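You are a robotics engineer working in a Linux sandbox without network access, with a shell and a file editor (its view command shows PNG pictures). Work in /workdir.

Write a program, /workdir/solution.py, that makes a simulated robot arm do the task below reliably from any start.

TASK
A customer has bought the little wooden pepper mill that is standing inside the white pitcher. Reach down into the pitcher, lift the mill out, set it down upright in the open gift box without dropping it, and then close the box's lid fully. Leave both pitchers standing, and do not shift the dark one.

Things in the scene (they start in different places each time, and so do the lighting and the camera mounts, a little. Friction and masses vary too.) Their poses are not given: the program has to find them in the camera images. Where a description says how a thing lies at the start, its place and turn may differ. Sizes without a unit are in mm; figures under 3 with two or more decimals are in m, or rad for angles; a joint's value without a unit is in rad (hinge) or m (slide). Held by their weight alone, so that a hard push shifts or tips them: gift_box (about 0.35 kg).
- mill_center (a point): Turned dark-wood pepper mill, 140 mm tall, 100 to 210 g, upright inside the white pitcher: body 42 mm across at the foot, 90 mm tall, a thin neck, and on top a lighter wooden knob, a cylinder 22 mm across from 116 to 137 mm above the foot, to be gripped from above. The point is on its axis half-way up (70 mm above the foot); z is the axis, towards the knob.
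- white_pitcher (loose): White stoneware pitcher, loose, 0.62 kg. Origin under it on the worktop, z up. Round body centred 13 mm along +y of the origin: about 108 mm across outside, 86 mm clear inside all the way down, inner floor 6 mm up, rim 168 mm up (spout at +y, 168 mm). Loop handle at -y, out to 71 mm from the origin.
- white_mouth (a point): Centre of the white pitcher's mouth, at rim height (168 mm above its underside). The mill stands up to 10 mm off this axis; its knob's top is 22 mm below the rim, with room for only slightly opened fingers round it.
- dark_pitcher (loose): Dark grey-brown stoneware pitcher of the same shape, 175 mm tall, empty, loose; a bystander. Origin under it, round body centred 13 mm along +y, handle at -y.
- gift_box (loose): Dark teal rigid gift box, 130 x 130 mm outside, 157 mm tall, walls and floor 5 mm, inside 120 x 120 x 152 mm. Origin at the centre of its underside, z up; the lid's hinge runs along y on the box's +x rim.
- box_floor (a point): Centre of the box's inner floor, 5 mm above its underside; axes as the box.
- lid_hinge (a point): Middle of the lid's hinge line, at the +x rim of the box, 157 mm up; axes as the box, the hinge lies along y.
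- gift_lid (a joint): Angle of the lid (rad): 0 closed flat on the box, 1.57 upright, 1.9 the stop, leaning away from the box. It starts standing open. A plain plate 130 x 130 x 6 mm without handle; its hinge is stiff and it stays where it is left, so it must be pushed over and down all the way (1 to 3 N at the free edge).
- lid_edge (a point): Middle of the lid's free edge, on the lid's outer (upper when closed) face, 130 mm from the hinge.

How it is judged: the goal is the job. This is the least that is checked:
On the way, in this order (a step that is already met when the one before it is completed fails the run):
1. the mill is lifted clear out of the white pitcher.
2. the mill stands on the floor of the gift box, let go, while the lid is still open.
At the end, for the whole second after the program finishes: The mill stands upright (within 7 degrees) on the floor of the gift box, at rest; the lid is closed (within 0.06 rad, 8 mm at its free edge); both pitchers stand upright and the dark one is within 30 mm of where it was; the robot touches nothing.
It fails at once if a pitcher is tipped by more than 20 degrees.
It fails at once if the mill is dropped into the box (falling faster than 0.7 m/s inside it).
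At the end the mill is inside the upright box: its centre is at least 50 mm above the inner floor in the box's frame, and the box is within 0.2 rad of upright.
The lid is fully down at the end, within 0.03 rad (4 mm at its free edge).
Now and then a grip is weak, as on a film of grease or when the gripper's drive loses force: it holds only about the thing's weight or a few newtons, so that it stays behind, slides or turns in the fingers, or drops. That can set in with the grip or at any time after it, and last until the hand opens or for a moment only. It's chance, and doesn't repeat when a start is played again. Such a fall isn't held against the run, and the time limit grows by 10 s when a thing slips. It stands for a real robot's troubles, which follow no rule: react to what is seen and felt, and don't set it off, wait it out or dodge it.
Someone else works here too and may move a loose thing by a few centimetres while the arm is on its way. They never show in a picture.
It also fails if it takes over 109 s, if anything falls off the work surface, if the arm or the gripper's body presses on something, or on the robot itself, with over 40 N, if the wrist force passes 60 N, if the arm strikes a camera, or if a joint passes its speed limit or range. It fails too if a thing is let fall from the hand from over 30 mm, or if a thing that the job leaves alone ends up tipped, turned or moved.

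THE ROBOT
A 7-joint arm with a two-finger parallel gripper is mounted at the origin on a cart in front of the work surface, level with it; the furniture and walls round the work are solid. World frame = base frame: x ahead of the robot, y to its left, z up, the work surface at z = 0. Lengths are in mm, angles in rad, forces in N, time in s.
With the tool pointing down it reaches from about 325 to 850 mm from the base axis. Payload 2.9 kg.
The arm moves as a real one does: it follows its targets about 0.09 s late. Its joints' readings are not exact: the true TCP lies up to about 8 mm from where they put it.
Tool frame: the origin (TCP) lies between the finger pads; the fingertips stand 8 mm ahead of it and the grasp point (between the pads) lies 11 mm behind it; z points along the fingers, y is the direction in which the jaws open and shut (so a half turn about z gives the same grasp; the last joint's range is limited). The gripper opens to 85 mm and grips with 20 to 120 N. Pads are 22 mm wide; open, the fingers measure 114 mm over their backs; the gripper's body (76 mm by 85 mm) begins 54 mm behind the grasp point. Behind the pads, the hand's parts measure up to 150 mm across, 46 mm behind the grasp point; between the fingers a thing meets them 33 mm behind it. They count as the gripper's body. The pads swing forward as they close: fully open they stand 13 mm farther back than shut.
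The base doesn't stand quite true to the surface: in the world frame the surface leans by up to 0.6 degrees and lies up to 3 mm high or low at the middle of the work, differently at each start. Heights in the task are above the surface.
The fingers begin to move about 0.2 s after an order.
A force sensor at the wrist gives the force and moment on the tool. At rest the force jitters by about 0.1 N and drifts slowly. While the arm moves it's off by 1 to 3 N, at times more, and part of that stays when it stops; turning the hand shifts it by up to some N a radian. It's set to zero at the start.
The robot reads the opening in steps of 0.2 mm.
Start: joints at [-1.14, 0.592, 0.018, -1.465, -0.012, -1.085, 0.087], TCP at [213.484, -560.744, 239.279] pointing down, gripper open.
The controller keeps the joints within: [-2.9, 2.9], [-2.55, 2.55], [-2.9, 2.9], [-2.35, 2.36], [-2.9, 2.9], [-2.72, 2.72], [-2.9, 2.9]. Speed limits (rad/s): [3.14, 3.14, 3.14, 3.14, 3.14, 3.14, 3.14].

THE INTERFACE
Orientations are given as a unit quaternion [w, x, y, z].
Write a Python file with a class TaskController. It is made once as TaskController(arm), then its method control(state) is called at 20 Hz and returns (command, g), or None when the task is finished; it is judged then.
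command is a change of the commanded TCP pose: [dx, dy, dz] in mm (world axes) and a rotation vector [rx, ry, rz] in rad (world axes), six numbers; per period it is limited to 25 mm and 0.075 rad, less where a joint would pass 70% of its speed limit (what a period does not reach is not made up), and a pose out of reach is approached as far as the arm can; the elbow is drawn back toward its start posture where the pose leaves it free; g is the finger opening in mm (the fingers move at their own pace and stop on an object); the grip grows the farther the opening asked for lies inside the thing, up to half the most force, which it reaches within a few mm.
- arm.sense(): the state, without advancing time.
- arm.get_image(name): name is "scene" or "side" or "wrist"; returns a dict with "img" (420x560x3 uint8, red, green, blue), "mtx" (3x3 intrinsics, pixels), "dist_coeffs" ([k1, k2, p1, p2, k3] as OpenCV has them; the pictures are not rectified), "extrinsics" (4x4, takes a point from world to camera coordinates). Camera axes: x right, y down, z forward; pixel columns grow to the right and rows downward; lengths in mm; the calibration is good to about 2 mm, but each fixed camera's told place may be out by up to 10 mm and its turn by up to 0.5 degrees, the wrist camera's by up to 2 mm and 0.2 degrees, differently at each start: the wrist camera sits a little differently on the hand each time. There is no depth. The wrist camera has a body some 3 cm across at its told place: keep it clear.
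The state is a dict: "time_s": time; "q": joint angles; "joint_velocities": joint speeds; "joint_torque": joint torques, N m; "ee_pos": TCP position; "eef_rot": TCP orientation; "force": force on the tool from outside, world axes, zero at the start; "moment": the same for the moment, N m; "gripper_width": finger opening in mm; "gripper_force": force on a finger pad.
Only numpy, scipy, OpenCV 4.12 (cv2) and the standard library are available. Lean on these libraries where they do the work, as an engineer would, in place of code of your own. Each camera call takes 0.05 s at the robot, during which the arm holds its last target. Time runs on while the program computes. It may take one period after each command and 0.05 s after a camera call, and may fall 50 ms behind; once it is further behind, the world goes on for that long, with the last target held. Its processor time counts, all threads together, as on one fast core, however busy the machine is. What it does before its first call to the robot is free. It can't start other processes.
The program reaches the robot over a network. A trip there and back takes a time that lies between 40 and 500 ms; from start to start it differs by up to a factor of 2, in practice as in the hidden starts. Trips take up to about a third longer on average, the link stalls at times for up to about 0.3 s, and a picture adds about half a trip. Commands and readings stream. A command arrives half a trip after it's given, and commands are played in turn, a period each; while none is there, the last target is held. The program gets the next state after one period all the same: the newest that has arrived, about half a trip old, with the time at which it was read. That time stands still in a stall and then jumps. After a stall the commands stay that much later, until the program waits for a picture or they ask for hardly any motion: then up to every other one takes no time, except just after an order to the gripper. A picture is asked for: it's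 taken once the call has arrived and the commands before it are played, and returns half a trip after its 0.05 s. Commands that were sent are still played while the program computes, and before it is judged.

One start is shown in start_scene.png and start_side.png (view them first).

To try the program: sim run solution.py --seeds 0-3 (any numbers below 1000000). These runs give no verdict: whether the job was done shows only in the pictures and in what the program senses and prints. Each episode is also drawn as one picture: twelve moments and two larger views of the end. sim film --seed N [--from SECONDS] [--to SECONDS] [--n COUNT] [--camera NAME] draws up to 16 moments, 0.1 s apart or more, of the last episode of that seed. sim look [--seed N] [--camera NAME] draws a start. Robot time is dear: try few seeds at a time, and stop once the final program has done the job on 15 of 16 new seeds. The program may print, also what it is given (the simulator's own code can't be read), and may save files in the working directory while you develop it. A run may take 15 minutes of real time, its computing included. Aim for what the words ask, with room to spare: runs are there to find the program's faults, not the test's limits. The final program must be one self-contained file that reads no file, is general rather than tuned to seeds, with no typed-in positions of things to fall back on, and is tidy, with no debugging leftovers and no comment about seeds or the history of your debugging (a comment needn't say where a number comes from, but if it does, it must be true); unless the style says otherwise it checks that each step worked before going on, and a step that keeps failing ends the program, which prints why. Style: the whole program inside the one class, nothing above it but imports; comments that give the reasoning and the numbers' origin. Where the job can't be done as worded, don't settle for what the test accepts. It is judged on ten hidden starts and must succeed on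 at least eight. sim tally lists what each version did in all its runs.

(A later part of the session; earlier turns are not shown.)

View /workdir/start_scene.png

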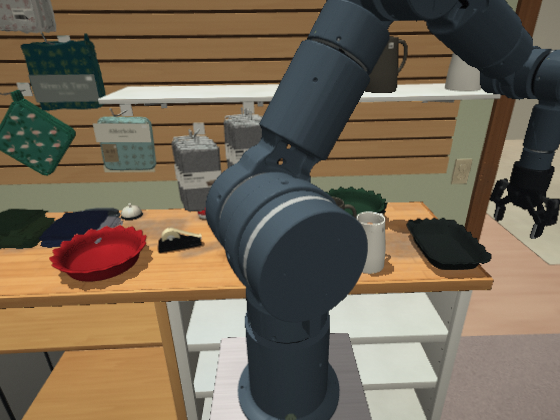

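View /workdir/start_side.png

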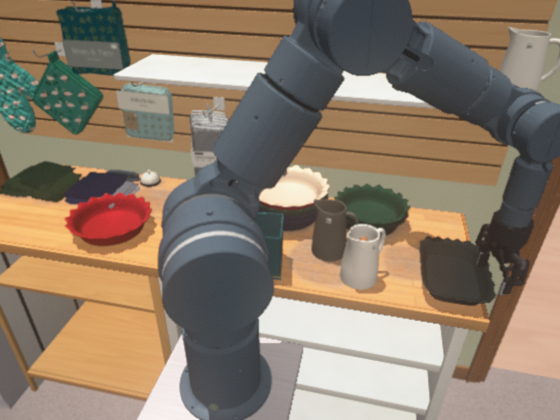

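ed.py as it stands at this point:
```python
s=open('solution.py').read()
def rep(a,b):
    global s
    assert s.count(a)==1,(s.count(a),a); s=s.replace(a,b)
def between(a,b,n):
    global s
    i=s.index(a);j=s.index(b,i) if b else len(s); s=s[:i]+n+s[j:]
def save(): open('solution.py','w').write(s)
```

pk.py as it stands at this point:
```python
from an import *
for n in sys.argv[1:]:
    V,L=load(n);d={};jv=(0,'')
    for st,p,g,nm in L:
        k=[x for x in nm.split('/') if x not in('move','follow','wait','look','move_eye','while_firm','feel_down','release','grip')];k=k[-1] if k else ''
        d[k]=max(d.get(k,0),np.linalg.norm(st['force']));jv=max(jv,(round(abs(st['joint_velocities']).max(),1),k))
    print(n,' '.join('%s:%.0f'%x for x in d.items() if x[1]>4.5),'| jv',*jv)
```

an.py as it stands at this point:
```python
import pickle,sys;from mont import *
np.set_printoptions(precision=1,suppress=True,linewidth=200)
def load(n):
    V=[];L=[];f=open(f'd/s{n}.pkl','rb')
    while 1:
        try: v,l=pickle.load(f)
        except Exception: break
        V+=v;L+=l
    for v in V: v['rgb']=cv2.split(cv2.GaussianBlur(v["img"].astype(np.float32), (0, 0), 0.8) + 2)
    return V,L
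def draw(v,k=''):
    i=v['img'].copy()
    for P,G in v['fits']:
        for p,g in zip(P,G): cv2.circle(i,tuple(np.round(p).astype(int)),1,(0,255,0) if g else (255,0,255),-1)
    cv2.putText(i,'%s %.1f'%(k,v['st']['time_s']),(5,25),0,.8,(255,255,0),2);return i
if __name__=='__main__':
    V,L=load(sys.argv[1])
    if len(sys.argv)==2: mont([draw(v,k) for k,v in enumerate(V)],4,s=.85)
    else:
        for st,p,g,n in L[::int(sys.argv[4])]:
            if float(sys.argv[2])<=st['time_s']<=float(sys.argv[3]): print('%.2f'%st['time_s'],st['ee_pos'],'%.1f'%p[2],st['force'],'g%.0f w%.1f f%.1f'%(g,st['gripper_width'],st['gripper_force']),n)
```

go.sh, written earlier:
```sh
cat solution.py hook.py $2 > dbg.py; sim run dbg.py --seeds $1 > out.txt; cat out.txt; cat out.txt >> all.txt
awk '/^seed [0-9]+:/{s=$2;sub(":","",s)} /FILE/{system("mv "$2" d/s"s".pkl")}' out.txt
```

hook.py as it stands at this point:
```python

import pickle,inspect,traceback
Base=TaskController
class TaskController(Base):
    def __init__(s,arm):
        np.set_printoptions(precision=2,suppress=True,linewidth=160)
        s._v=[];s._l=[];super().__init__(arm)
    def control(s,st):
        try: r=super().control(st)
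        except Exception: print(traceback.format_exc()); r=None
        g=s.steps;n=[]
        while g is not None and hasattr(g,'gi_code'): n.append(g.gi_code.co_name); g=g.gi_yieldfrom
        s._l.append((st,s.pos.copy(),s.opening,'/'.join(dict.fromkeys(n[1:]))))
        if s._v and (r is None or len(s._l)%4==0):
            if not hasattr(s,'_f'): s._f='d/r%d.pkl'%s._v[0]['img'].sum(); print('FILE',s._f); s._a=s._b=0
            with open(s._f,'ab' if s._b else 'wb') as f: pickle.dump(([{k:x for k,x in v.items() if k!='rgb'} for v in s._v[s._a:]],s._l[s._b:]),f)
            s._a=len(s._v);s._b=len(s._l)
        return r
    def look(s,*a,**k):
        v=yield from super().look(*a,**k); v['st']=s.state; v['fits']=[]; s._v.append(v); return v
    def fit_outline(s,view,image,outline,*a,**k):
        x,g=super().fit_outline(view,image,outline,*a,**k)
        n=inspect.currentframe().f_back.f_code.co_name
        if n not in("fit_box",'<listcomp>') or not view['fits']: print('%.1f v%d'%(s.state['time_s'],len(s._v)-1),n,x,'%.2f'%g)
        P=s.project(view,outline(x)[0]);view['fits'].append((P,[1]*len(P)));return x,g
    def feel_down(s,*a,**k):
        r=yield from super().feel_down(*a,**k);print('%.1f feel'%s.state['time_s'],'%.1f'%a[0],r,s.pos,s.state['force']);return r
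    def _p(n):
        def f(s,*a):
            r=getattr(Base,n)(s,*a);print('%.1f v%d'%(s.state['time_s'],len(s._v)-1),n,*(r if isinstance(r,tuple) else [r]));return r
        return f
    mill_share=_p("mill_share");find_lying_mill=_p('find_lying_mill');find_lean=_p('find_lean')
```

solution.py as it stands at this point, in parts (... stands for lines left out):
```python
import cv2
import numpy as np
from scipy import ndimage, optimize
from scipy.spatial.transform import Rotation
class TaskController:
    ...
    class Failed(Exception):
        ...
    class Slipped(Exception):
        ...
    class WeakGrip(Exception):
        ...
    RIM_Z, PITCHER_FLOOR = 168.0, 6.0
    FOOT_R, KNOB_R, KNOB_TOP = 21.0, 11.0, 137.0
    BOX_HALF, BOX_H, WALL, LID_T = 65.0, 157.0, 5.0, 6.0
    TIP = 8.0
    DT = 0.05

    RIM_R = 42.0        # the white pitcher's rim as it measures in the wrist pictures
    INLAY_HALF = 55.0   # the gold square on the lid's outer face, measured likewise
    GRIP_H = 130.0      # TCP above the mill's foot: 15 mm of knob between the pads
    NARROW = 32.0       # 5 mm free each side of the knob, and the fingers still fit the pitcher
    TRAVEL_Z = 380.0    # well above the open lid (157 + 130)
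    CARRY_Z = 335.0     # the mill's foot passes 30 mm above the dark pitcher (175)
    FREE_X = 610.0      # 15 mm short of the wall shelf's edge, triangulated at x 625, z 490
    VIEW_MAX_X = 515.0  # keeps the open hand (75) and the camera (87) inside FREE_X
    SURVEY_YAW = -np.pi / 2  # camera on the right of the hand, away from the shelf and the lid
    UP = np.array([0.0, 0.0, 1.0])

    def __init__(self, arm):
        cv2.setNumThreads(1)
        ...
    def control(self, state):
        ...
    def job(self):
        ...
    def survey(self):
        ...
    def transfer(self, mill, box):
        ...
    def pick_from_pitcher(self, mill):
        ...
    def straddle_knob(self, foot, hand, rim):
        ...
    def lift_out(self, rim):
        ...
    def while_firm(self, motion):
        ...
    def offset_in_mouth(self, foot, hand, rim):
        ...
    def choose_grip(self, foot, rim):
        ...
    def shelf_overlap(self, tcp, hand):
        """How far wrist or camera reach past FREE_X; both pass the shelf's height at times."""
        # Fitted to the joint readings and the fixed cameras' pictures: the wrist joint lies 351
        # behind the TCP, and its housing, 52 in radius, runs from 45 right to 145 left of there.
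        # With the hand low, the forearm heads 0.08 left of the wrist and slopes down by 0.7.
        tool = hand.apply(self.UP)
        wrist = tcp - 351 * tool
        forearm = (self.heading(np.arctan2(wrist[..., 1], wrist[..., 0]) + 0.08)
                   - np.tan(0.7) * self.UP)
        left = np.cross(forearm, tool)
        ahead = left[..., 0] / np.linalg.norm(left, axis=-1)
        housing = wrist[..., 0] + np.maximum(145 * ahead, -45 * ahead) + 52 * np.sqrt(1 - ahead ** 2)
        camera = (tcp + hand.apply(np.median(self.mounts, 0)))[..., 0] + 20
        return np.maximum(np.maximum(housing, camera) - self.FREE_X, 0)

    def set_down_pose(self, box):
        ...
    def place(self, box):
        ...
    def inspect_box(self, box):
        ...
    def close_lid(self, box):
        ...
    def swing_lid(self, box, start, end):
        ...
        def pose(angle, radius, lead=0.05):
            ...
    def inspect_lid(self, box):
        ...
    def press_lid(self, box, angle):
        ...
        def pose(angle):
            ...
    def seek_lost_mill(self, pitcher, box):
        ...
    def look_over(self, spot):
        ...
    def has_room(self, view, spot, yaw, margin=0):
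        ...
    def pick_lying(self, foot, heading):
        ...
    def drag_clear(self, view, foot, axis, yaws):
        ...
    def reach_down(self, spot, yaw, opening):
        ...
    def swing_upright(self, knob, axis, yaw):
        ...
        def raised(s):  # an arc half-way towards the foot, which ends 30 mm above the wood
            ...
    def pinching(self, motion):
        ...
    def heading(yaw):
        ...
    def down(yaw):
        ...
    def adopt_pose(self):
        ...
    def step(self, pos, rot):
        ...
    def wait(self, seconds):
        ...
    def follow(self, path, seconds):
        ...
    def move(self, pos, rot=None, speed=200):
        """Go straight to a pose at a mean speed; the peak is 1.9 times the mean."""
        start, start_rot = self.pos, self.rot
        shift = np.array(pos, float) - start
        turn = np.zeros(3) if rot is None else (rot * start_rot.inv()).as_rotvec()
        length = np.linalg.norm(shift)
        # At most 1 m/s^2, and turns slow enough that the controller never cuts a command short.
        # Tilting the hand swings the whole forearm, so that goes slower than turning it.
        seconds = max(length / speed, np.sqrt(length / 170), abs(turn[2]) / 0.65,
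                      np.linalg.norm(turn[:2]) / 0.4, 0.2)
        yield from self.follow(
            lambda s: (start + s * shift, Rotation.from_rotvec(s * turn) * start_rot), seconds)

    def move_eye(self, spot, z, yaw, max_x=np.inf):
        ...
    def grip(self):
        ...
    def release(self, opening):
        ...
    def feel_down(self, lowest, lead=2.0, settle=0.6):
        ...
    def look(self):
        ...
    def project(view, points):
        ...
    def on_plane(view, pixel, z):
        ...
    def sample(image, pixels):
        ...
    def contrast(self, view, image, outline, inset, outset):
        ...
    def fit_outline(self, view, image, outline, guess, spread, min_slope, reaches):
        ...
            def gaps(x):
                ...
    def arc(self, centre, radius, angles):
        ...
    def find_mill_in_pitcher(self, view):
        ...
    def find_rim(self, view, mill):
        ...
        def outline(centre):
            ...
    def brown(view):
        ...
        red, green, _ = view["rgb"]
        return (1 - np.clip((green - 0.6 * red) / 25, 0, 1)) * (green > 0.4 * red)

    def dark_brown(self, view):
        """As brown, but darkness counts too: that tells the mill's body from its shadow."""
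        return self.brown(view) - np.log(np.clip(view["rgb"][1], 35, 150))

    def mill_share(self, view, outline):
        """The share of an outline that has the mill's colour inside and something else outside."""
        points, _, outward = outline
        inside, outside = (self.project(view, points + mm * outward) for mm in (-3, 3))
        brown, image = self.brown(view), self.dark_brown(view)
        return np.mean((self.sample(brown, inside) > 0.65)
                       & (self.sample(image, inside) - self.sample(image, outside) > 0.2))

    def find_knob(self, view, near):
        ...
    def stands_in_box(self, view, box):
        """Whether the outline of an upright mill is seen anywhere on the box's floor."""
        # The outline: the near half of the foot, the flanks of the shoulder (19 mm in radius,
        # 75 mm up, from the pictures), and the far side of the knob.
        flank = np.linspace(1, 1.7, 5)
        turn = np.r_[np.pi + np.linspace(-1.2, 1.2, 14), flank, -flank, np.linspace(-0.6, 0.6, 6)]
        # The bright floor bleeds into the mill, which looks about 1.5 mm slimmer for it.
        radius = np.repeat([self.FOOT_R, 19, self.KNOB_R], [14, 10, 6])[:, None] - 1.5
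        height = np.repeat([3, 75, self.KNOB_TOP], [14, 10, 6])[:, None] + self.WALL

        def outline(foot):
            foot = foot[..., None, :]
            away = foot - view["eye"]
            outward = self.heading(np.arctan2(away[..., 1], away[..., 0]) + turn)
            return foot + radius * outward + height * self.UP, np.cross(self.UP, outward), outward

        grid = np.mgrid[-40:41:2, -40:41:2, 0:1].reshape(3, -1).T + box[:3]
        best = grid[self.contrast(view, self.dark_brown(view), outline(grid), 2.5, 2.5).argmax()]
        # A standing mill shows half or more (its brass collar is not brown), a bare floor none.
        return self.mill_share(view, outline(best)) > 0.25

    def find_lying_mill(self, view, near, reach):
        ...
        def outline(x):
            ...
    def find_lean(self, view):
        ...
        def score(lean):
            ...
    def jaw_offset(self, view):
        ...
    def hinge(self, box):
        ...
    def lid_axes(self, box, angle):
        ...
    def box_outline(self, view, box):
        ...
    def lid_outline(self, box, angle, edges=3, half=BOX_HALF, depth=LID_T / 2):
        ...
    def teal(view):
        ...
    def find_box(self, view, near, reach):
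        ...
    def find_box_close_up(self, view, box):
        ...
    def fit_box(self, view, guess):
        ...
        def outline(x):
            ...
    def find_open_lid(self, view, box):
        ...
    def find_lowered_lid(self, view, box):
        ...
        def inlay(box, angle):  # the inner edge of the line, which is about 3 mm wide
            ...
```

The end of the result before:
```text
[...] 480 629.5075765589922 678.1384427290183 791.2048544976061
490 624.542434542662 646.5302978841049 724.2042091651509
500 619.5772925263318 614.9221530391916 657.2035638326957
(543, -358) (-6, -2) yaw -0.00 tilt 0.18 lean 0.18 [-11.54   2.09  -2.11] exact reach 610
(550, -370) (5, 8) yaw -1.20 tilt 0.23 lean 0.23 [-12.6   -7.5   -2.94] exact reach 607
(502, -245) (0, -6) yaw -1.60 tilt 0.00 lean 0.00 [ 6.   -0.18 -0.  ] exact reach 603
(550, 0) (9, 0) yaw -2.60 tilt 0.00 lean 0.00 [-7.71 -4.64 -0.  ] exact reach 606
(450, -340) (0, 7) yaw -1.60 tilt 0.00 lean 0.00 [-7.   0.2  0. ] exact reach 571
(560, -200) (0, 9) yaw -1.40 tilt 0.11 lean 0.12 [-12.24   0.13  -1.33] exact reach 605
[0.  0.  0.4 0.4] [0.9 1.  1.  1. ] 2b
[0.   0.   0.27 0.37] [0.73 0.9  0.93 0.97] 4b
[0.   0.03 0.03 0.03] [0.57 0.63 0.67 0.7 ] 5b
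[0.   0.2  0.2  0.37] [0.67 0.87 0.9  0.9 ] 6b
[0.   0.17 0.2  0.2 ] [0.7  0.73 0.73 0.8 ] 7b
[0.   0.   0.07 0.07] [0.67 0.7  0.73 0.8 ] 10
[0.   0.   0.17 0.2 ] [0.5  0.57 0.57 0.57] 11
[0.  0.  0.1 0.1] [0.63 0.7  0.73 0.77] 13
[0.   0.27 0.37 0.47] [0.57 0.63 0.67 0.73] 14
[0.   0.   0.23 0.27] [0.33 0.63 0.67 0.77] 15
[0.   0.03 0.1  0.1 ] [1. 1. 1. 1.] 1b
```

```bash
cd /workdir; python3 - <<'E'
from ed import *
rep("FREE_X = 610.0      # 15 mm short of the wall shelf's edge, triangulated at x 625, z 490","FREE_X = 607.0      # short of the wall shelf's edge, triangulated at about x 620, z 500")
rep("def mill_share(self, view, outline):","def mill_share(self, view, outline, min_brown=0.65):")
rep("inside) > 0.65)","inside) > min_brown)")
rep('''        # A standing mill shows half or more (its brass collar is not brown), a bare floor none.
        return self.mill_share(view, outline(best)) > 0.25''','''        # Glare from the gold pales the mill. It still shows over half, a bare floor under 0.3.
        return self.mill_share(view, outline(best), min_brown=0.4) > 0.33''')
rep("        housing = wrist[..., 0] + np.maximum(145 * ahead, -45 * ahead) + 52 * np.sqrt(1 - ahead ** 2)","        housing = (wrist[..., 0] + np.maximum(145 * ahead, -45 * ahead)\n                   + 52 * np.sqrt(1 - ahead ** 2))")
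save()
E
sh go.sh 12 | grep -v -E "drawn|FILE|printed"; python3 pk.py 12; python3 an.py 12; python3 an.py 12 15 42 6
```

View /workdir/m.png

```text
seed 12: ran (45.53 s, 0.67 s of it while the program computed)
  peaks (forces smoothed over 0.04 s; joint_speed as a share of its limit): {'wrist_N': 22.78, 'joint_speed': 0.66}
    7.7 v2 fit_box [500.   201.6    0.08   1.56   1.59] 0.71
    9.9 v3 fit_box [502.45 201.97  -2.93   1.57   1.56] 1.00
    13.8 v4 find_rim [ 548.08 -356.08  170.99] 0.74
    17.4 v5 find_knob [ 542.33 -358.48] 0.83
    17.4 v5 jaw_offset [0.73 0.24] 1.00
    19.3 v6 find_knob [ 542.51 -358.58] 0.93
    19.3 v6 jaw_offset [0.8  0.26] 1.00
    24.0 feel 139.0 False [ 545.67 -357.46  138.97] [-0.01 -0.03 -0.27]
    30.9 v7 fit_box [501.19 202.11  -2.12   1.57   1.36] 0.84
    34.0 v8 fit_box [500.13 202.48  -2.55   1.58   1.06] 0.53
    39.9 feel 117.5 True [501.13 181.11 138.06] [-1.68  1.37 12.76]
    44.0 v9 fit_box [502.48 201.17  -2.44   1.57   1.7 ] 1.00
    Traceback (most recent call last):
      File "/workdir/dbg.py", line 910, in control
        try: r=super().control(st)
               ~~~~~~~~~~~~~~~^^^^
      File "/workdir/dbg.py", line 59, in control
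        return next(self.steps, None)
      File "/workdir/dbg.py", line 67, in job
        yield from self.close_lid(box)
      File "/workdir/dbg.py", line 289, in close_lid
        if not self.stands_in_box(view, box):
               ~~~~~~~~~~~~~~~~~~^^^^^^^^^^^
      File "/workdir/dbg.py", line 744, in stands_in_box
        return self.mill_share(view, outline(best), min_brown=0.4) > 0.33
               ~~~~~~~~~~~~~~~^^^^^^^^^^^^^^^^^^^^^^^^^^^^^^^^^^^^
    TypeError: TaskController._p.<locals>.f() got an unexpected keyword argument 'min_brown'
1 run
12 survey:8 pick_from_pitcher:5 place:23 | jv 2.1 place
15.03 [ 546.7 -307.9  258.4] 231.5 [-0.  -0.8 -1.3] g32 w32.0 f0.0 transfer/pick_from_pitcher/straddle_knob/move/follow
15.22 [ 545.7 -314.7  249.9] 215.4 [-0.1  0.5 -0.7] g32 w32.0 f0.0 transfer/pick_from_pitcher/straddle_knob/move/follow
15.62 [ 542.6 -331.2  229.3] 202.6 [-1.4 -0.6  0. ] g32 w32.0 f0.0 transfer/pick_from_pitcher/straddle_knob/move/follow
15.93 [ 541.2 -343.3  214.1] 195.2 [-0.3 -0.3  0.2] g32 w32.0 f0.0 transfer/pick_from_pitcher/straddle_knob/move/follow
16.23 [ 539.9 -354.2  204.6] 193.0 [-0.2  0.1  0.2] g32 w32.0 f0.0 transfer/pick_from_pitcher/straddle_knob/move/follow
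16.52 [ 539.4 -361.8  203.1] 193.0 [-0.4 -0.1 -0.1] g32 w32.0 f0.0 transfer/pick_from_pitcher/straddle_knob/look/wait
17.49 [ 540.1 -358.9  193. ] 191.7 [-0.7 -0.4 -0.1] g32 w32.0 f0.0 transfer/pick_from_pitcher/straddle_knob/move/follow
17.80 [ 540.  -358.8  193. ] 175.2 [-0.4 -0.2 -0. ] g32 w32.0 f0.0 transfer/pick_from_pitcher/straddle_knob/move/follow
18.07 [ 538.8 -358.3  190.6] 161.4 [-0.5  0.   0.7] g32 w32.0 f0.0 transfer/pick_from_pitcher/straddle_knob/move/follow
18.39 [ 542.3 -357.3  169.3] 161.0 [ 0.1 -0.1  0.2] g32 w32.0 f0.0 transfer/pick_from_pitcher/straddle_knob/look/wait
19.43 [ 545.2 -358.1  160.8] 161.0 [-0.2  0.3  0.4] g32 w32.0 f0.0 transfer/pick_from_pitcher/straddle_knob/move/follow
19.73 [ 545.2 -358.2  160.8] 161.0 [-0.1  0.3  0.3] g32 w32.0 f0.0 transfer/pick_from_pitcher/straddle_knob/feel_down/wait
20.05 [ 546.4 -358.8  162.3] 160.2 [-0.2  0.4  0.5] g32 w32.0 f0.0 transfer/pick_from_pitcher/straddle_knob/feel_down
20.35 [ 546.4 -358.7  161.1] 158.0 [-0.1  0.1  0.4] g32 w32.0 f0.0 transfer/pick_from_pitcher/straddle_knob/feel_down
20.53 [ 545.3 -358.1  160.7] 157.4 [0.1 0.3 0.2] g32 w32.0 f0.0 transfer/pick_from_pitcher/straddle_knob/feel_down
20.93 [ 544.2 -357.4  157.6] 155.1 [-0.4  0.3 -0.1] g32 w32.0 f0.0 transfer/pick_from_pitcher/straddle_knob/feel_down
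21.23 [ 544.1 -357.3  156.9] 153.6 [-0.2 -0.3  0.2] g32 w32.0 f0.0 transfer/pick_from_pitcher/straddle_knob/feel_down
21.54 [ 544.6 -357.6  154.4] 151.3 [-0.  -0.3  0.1] g32 w32.0 f0.0 transfer/pick_from_pitcher/straddle_knob/feel_down
21.82 [ 545.  -357.9  153.3] 150.1 [-0.4 -0.1  0.5] g32 w32.0 f0.0 transfer/pick_from_pitcher/straddle_knob/feel_down
22.15 [ 545.  -357.9  150.8] 147.8 [-0.   0.1  0.3] g32 w32.0 f0.0 transfer/pick_from_pitcher/straddle_knob/feel_down
22.44 [ 545.2 -358.   149.7] 146.6 [0.1 0.3 0.1] g32 w32.0 f0.0 transfer/pick_from_pitcher/straddle_knob/feel_down
22.76 [ 544.7 -357.7  147. ] 144.3 [-0.3 -0.3 -0.2] g32 w32.0 f0.0 transfer/pick_from_pitcher/straddle_knob/feel_down
23.04 [ 545.3 -358.2  146.4] 143.4 [-0.3 -0.   0.5] g32 w32.0 f0.0 transfer/pick_from_pitcher/straddle_knob/feel_down
23.36 [ 545.2 -358.1  143.9] 141.8 [-0.4 -0.2  0.2] g32 w32.0 f0.0 transfer/pick_from_pitcher/straddle_knob/feel_down
23.65 [ 544.6 -357.6  142.9] 139.9 [-0.  -0.  -0.6] g32 w32.0 f0.0 transfer/pick_from_pitcher/straddle_knob/feel_down
23.88 [ 545.1 -358.   142.4] 139.3 [-0.1  0.1  0.1] g32 w32.0 f0.0 transfer/pick_from_pitcher/straddle_knob/feel_down
24.23 [ 545.6 -358.3  140.3] 139.0 [-0.3  0.2  0.1] g0 w32.0 f0.0 transfer/pick_from_pitcher/lift_out/grip
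24.48 [ 545.3 -358.2  139.6] 139.0 [-0.1 -0.1  0.4] g0 w32.0 f0.0 transfer/pick_from_pitcher/lift_out/grip
24.85 [ 545.1 -358.   139.3] 139.1 [ 0.1 -0.3 -0.2] g0 w18.9 f58.7 transfer/pick_from_pitcher/lift_out/while_firm
25.14 [ 545.1 -358.   139.3] 148.2 [-0.2  0.  -1.2] g0 w18.9 f58.7 transfer/pick_from_pitcher/lift_out/while_firm
25.44 [ 545.5 -358.2  139.2] 156.5 [-0.7  0.2  0.4] g0 w18.9 f58.8 transfer/pick_from_pitcher/lift_out/while_firm
25.75 [ 544.8 -358.   144. ] 164.5 [-0.5 -0.2 -1.6] g0 w18.9 f58.7 transfer/pick_from_pitcher/lift_out/while_firm
26.02 [ 546.2 -356.9  156.4] 186.7 [-0.4  0.2 -1.6] g0 w18.9 f58.7 transfer/pick_from_pitcher/lift_out/while_firm
26.29 [ 547.5 -356.3  165.8] 244.0 [ 0.1  0.1 -1.4] g0 w18.9 f58.7 transfer/pick_from_pitcher/lift_out/while_firm
26.63 [ 547.3 -355.3  197.6] 304.7 [ 0.4  0.4 -0.8] g0 w18.9 f58.7 transfer/pick_from_pitcher/lift_out/while_firm
26.95 [ 546.6 -355.8  265.6] 333.4 [ 0.2 -0.5 -0.3] g0 w18.9 f58.7 transfer/pick_from_pitcher/lift_out/while_firm
27.25 [ 548.3 -353.5  320.8] 335.0 [-0.4 -0.3 -1.5] g0 w18.9 f58.7 transfer/place/move/follow
27.54 [ 547.5 -355.3  334.8] 335.0 [-0.4 -0.1 -1.4] g0 w18.9 f58.7 transfer/place/move/follow
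27.77 [ 547.3 -356.3  335.2] 335.0 [-0.4 -0.1 -1.1] g0 w18.9 f58.7 transfer/place/move/follow
28.09 [ 545.2 -341.4  335.8] 335.0 [-0.5 -0.1 -1.8] g0 w18.9 f58.7 transfer/place/move/follow
28.45 [ 540.2 -276.1  336.9] 335.0 [ 0.2 -0.6  0.4] g0 w18.9 f58.7 transfer/place/move/follow
28.73 [ 533.  -190.2  338.1] 335.0 [-0.5  0.9 -1.6] g0 w18.9 f58.7 transfer/place/move/follow
29.01 [529.5 -90.5 339.3] 335.0 [ 0.1 -0.6  0.5] g0 w18.9 f58.7 transfer/place/move/follow
29.31 [514.4  16.7 340.3] 335.0 [ 1.5  0.7 -0.3] g0 w18.9 f58.7 transfer/place/move/follow
29.61 [510.4  66.1 339.6] 335.0 [-0.1 -4.9 -1.4] g0 w18.9 f58.7 transfer/place/move/follow
29.91 [506.2 125.9 340.4] 335.0 [-1.  -0.9 -0.9] g0 w18.9 f58.7 transfer/place/look/wait
31.12 [503.  166.9 335.1] 330.9 [-0.6  0.4 -0.9] g0 w18.9 f58.7 transfer/place/move/follow
31.38 [503.2 166.3 335.2] 319.9 [-0.2  0.3 -0.9] g0 w18.9 f58.7 transfer/place/move/follow
31.73 [499.1 170.8 328. ] 306.8 [ 0.  -0.3 -1.4] g0 w18.9 f58.7 transfer/place/move/follow
32.01 [500.  179.4 319.8] 261.8 [-0.5 -0.3 -0.8] g0 w18.9 f58.7 transfer/place/move/follow
32.33 [500.5 181.5 304.3] 203.4 [-0.8 -0.6 -0.7] g0 w18.9 f58.7 transfer/place/move/follow
32.58 [500.7 181.1 264. ] 163.3 [-0.6  1.2 -0.7] g0 w18.9 f58.7 transfer/place/move/follow
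32.92 [500.3 181.1 197.7] 154.5 [ 0.1  0.5 -2.4] g0 w18.9 f58.7 transfer/place/move/follow
33.22 [500.3 181.7 165.7] 154.5 [-0.5 -0.1 -1.3] g0 w18.9 f58.7 transfer/place/look/wait
34.37 [499.8 180.8 153.4] 154.2 [-0.1  0.3 -1.2] g0 w18.9 f58.7 transfer/place/feel_down
34.67 [500.3 180.3 153.6] 152.4 [-0.2  0.3 -1.1] g0 w18.9 f58.7 transfer/place/feel_down
34.96 [499.8 180.  152.6] 150.6 [-0.4 -0.4 -1. ] g0 w18.9 f58.7 transfer/place/feel_down
35.26 [500.6 180.6 152. ] 149.6 [-0.1 -0.4 -1.2] g0 w18.9 f58.7 transfer/place/feel_down
35.56 [500.9 180.9 151.3] 148.8 [-0.2  0.7 -1.1] g0 w18.9 f58.7 transfer/place/feel_down
35.86 [501.1 180.9 150.8] 148.3 [-0.   0.2 -1.1] g0 w18.9 f58.7 transfer/place/feel_down
36.18 [501.2 181.  150.3] 147.8 [-0.5  0.3 -1.1] g0 w18.9 f58.7 transfer/place/feel_down
36.33 [501.1 181.  150.1] 147.6 [-0.4  0.7 -1.1] g0 w18.9 f58.7 transfer/place/feel_down
36.76 [500.5 180.6 147.9] 146.0 [ 0.   0.1 -1. ] g0 w18.9 f58.7 transfer/place/feel_down
37.03 [500.5 181.2 147.6] 145.0 [-0.3  0.8 -1.1] g0 w18.9 f58.7 transfer/place/feel_down
37.38 [500.5 180.2 145.3] 143.5 [-0.3 -0.  -0.9] g0 w18.9 f58.7 transfer/place/feel_down
37.62 [500.4 181.  144.8] 142.2 [-0.7  0.1 -1.1] g0 w18.9 f58.7 transfer/place/feel_down
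37.98 [500.3 180.9 143.2] 141.4 [-0.7  0.2 -1.7] g0 w18.9 f58.7 transfer/place/feel_down
38.26 [500.9 179.7 142.3] 139.6 [-0.5 -0.1 -1. ] g0 w18.9 f58.7 transfer/place/feel_down
38.52 [500.8 180.7 141.8] 139.1 [-0.4 -0.1 -0.8] g0 w18.9 f58.7 transfer/place/feel_down
38.87 [500.5 180.5 139.5] 137.3 [-0.6 -0.2 -1.1] g0 w18.9 f58.7 transfer/place/feel_down
39.16 [500.5 180.6 139. ] 136.3 [-0.5  0.  -0.7] g0 w18.9 f58.7 transfer/place/feel_down
39.43 [500.4 181.2 137.1] 134.8 [-0.6  0.4 -1. ] g0 w18.9 f58.7 transfer/place/feel_down
39.77 [501.  180.7 136.7] 134.0 [-1.  -0.   1.1] g0 w18.9 f58.9 transfer/place/feel_down
40.06 [502.3 180.9 136.3] 138.1 [-2.2  2.  19.8] g42 w18.9 f60.8 transfer/place/release/wait
40.27 [502.7 181.1 136.3] 138.1 [-3.1  2.1 22.8] g42 w18.9 f61.1 transfer/place/release/wait
40.67 [501.6 180.8 134.7] 142.4 [-0.5  0.6 -0.3] g42 w36.0 f0.0 transfer/place/move/follow
40.89 [502.  180.9 135.4] 161.0 [0.2 0.8 0.3] g42 w42.0 f0.0 transfer/place/move/follow
41.23 [498.1 178.8 142.1] 167.1 [-0.6 -0.1  0.3] g42 w42.0 f0.0 transfer/place/move/follow
41.58 [500.3 180.6 163.6] 226.3 [-0.9 -0.   0.5] g42 w42.0 f0.0 transfer/place/move/follow
41.87 [499.6 180.4 166.9] 310.1 [ 0.1  0.2 -0.4] g42 w42.0 f0.0 transfer/place/move/follow
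```

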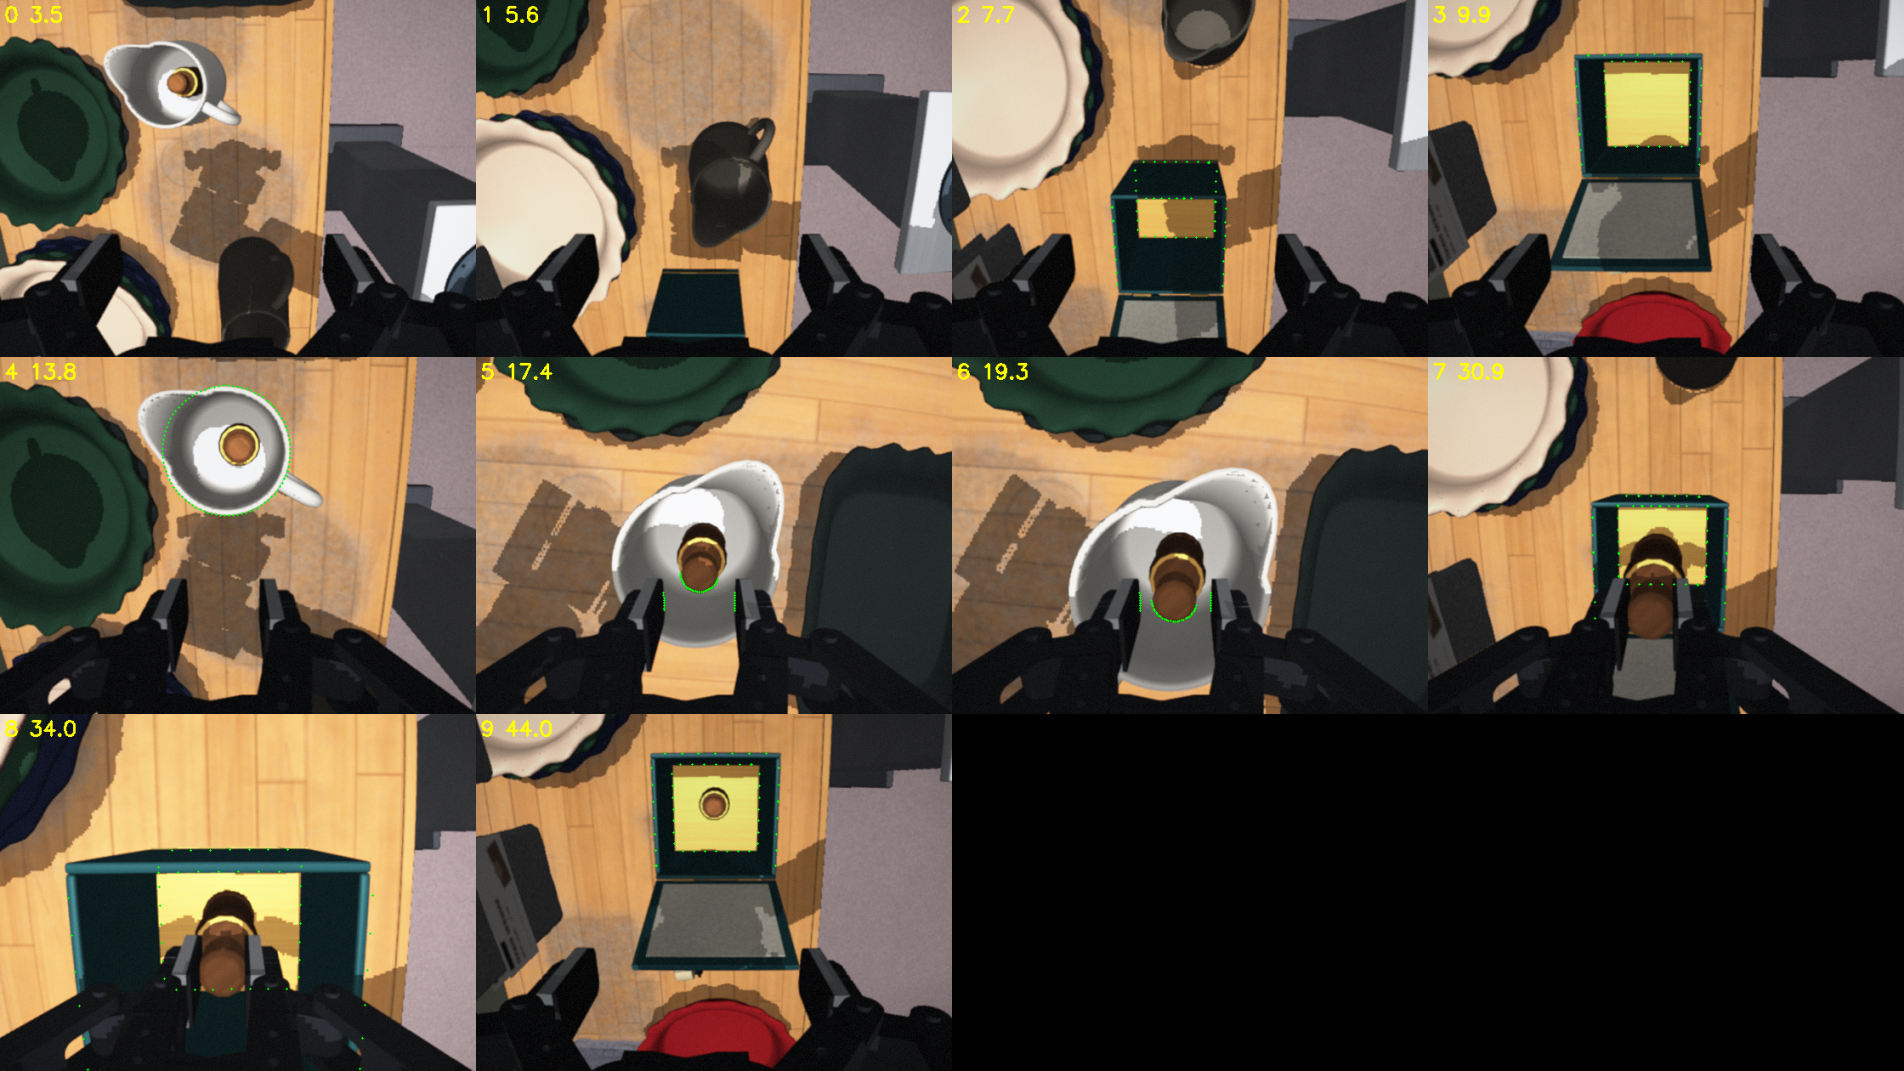

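```bash
cd /workdir; sed -i 's/def f(s,\*a):/def f(s,*a,**k):/; s/(Base,n)(s,\*a)/(Base,n)(s,*a,**k)/' hook.py; python3 - <<'E'
from ed import *
rep('''        length = np.linalg.norm(shift)
''','''        length = np.linalg.norm(shift)
        last_joint = turn[2] - np.arctan2(pos[1], pos[0]) + np.arctan2(start[1], start[0])
''')
rep("                      np.linalg.norm(turn[:2]) / 0.4, 0.2)","                      abs(last_joint) / 0.85, np.linalg.norm(turn[:2]) / 0.4, 0.2)")
save()
E
sh go.sh 5 inj.py | grep -v -E "drawn|FILE|printed|jaw"; python3 pk.py 5; sed -n '/def swing_upright/,/vision tools/p' solution.py;  awk 'length>100{print FNR": "length}' solution.py; grep -n -i towel solution.py; cp pics/$(ls -t pics | head -1) m.png
```

View /workdir/m.png

```text
seed 5: ran (89.89 s, 1.53 s of it while the program computed)
  peaks (forces smoothed over 0.04 s; joint_speed as a share of its limit): {'wrist_N': 19.49, 'joint_speed': 0.5}
    8.3 v2 fit_box [423.56 158.59 -21.09   1.54   1.7 ] 0.22
    10.5 v3 fit_box [431.33 279.07   2.21   1.54   1.94] 0.82
    13.7 v4 find_rim [ 431.   -257.19  162.89] 0.76
    15.6 v5 find_knob [ 428.64 -252.97] 1.00
    17.3 v6 find_knob [ 428.99 -253.25] 1.00
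    21.3 feel 130.9 False [ 430.29 -252.42  130.78] [ 0.68 -0.57  0.93]
    The mill has slipped from the fingers.
    28.5 v7 find_lying_mill [-53.24  74.36   1.88] 0.86
    28.5 v7 mill_share 0.8571428571428571
    28.5 v7 find_lying_mill [426.76  77.72  22.11] 1.8825012921179862 0.8571428571428571
    30.6 v8 find_lying_mill [-0.26  4.43  1.88] 0.96
    30.6 v8 mill_share 1.0
    30.6 v8 find_lying_mill [426.5   82.15  22.11] 1.8779601125932215 1.0
    34.9 feel 18.1 False [411.39 129.81  17.9 ] [ 0.34 -0.38  0.44]
    40.7 v9 find_lying_mill [  2.8 -44.1   1.9] 1.00
    40.7 v9 mill_share 1.0
    40.7 v9 find_lying_mill [429.3   38.05  22.11] 1.8988464271658543 1.0
    45.2 feel 18.1 False [388.06 159.22  17.86] [ 0.22 -0.12  0.68]
    50.6 v10 find_lean -0.05999999999999961
    54.7 v11 fit_box [428.85 294.69  -2.35   1.47   1.79] 0.88
    57.6 v12 fit_box [428.99 295.76  -4.02   1.48   3.39] 0.55
    61.9 feel 119.9 True [428.85 294.69 140.92] [0.68 0.07 3.15]
    65.8 v13 fit_box [429.75 294.63  -0.67   1.47   1.52] 1.00
    65.8 v13 mill_share 0.5333333333333333
    65.8 v13 find_open_lid [1.72] 0.90
    78.3 v14 find_lowered_lid [436.19 291.85  -2.11   1.51   0.84] 1.00
    85.7 feel 158.3 True [414.22 257.66 170.24] [-1.98 -1.27  7.77]
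    88.2 v15 find_lowered_lid [438.46 288.33  -1.64   1.54  -0.01] 1.00
    Done: the mill stands in the box and the lid is down.
1 run
5 lift_out:5 place:19 seek_lost_mill:6 drag_clear:20 press_lid:19 | jv 1.6 inspect_lid
    def swing_upright(self, knob, axis, yaw):
        """Lift the lying mill by its knob, pinched so lightly that its weight swings it upright."""
        down, self.grip_tilt = self.down(yaw), 0.0
        yield from self.reach_down(knob, yaw, 45)
        self.opening = 2 * self.KNOB_R - 0.4
        yield from self.pinching(self.wait(2.0))
        self.carrying = True
        start = self.pos

        def raised(s):  # an arc half-way towards the foot, which ends 30 mm above the wood
            angle = s * np.pi / 2
            return (start + self.GRIP_H / 2 * (np.cos(angle) - 1) * axis
                    + (self.GRIP_H + 15) * np.sin(angle) * self.UP, down)

        yield from self.pinching(self.follow(raised, 2.5))
        for _ in range(3):
            lean = self.find_lean((yield from self.look()))
            if abs(lean) < 0.17:  # from that little it settles on its foot when let go
                yield from self.grip()
                yield from self.move([*self.pos[:2], self.CARRY_Z], speed=120)
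                return
            # Friction holds the mill off the plumb line. It slips while the hand tilts it
            # farther, and comes back with the hand.
            tilted = down * Rotation.from_rotvec([0, np.clip(lean, -0.4, 0.4), 0])
            yield from self.pinching(self.move(self.pos, tilted))
            yield from self.pinching(self.move(self.pos, down))
        raise self.Failed("the mill would not swing upright in the fingers")

    def pinching(self, motion):
        """Pass a motion on while trimming the opening towards 5 N on the pads."""
        for command, _ in motion:
            self.opening += np.clip(0.004 * (self.state["gripper_force"] - 5), -0.02, 0.02)
            yield command, self.opening

    # ------------------------------------------------------------------ motion

    @staticmethod
    def heading(yaw):
        return np.stack([np.cos(yaw), np.sin(yaw), np.zeros_like(yaw)], -1)

    @staticmethod
    def down(yaw):
        return Rotation.from_euler("z", yaw) * Rotation.from_euler("x", np.pi)

    def adopt_pose(self):
        """Commands are changes, so the target they add up to is kept in pos and rot."""
        self.pos = np.array(self.state["ee_pos"], float)
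        self.rot = Rotation.from_quat(self.state["eef_rot"], scalar_first=True)

    def step(self, pos, rot):
        """One period's command towards a pose, with the grip and the wrist force watched."""
        # On the knob the fingers read 19 mm or more; without it they shut.
        if self.carrying and self.state["gripper_width"] < 12:
            self.carrying = False
            raise self.Slipped
        command = np.r_[pos - self.pos, (rot * self.rot.inv()).as_rotvec()]
        self.pos, self.rot = pos, rot
        return command, self.opening

    def wait(self, seconds):
        for _ in range(round(seconds / self.DT)):
            yield self.step(self.pos, self.rot)

    def follow(self, path, seconds):
        """Run along path(0..1) with least jerk: the arm rings after harder starts and stops."""
        for t in np.linspace(0, 1, int(seconds / self.DT) + 2)[1:]:
            yield self.step(*path(t ** 3 * (10 - 15 * t + 6 * t ** 2)))

    def move(self, pos, rot=None, speed=200):
        """Go straight to a pose at a mean speed; the peak is 1.9 times the mean."""
        start, start_rot = self.pos, self.rot
        shift = np.array(pos, float) - start
        turn = np.zeros(3) if rot is None else (rot * start_rot.inv()).as_rotvec()
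        length = np.linalg.norm(shift)
        last_joint = turn[2] - np.arctan2(pos[1], pos[0]) + np.arctan2(start[1], start[0])
        # At most 1 m/s^2, and turns slow enough that the controller never cuts a command short.
        # Tilting the hand swings the whole forearm, so that goes slower than turning it.
        seconds = max(length / speed, np.sqrt(length / 170), abs(turn[2]) / 0.65,
                      abs(last_joint) / 0.85, np.linalg.norm(turn[:2]) / 0.4, 0.2)
        yield from self.follow(
            lambda s: (start + s * shift, Rotation.from_rotvec(s * turn) * start_rot), seconds)

    def move_eye(self, spot, z, yaw, max_x=np.inf):
        """Put the camera straight above a spot, with the TCP at height z."""
        x, y, _ = spot - self.down(yaw).apply(np.median(self.mounts, 0))
        yield from self.move([min(x, max_x), y, z], self.down(yaw), 250)

    def grip(self):
        self.opening = 0.0
        for _ in range(30):
            yield self.step(self.pos, self.rot)
            if self.state["gripper_force"] > 50:
                break
        self.carrying = True

    def release(self, opening):
        self.carrying = False
        self.opening = opening
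        yield from self.wait(0.55)

    def feel_down(self, lowest, lead=2.0, settle=0.6):
        """Creep down until 2.5 N push back; returns whether they did before z = lowest."""
        yield from self.wait(settle)
        forces = []
        for _ in range(4):
            yield self.step(self.pos, self.rot)
            forces.append(self.state["force"][2])
        # The sensor's offset stays under 3 N; more than that is a contact already.
        free = min(np.mean(forces), 3.0)
        while self.pos[2] > lowest:
            height = self.state["ee_pos"][2]
            if self.state["force"][2] - free > 2.5:
                yield self.step(np.r_[self.pos[:2], height + 1.5], self.rot)
                return True
            # News of a contact comes some 0.4 s late. Keeping the target within `lead` of
            # the last reading bounds the overshoot, also when the link stalls.
            advance = lead / 8 if height - self.pos[2] < lead else 0.04
            yield self.step(self.pos - advance * self.UP, self.rot)
        return False

    def look(self):
        """Let the arm come to rest and take a wrist picture."""
        yield from self.wait(0.35)
        view = self.arm.get_image("wrist")
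        self.state = self.arm.sense()
        view["eye"] = np.linalg.inv(view["extrinsics"])[:3, 3]
        # Smoothed and lifted off zero, so that ratios of colours are steady in the dark.
        view["rgb"] = cv2.split(cv2.GaussianBlur(view["img"].astype(np.float32), (0, 0), 0.8) + 2)
        # The state is not from the picture's very moment, so the TCP is taken from the camera.
        hand = Rotation.from_quat(self.state["eef_rot"], scalar_first=True)
        self.mounts.append(hand.inv().apply(view["eye"] - self.state["ee_pos"]))
        view["tcp"] = view["eye"] - hand.apply(np.median(self.mounts, 0))
        # At rest the arm is within a few mm of its target, unless a command was cut short.
        if np.linalg.norm(self.state["ee_pos"] - self.pos) > 7:
            yield from self.wait(1.0)
            self.adopt_pose()
        return view

    # ------------------------------------------------------------------ vision tools
```

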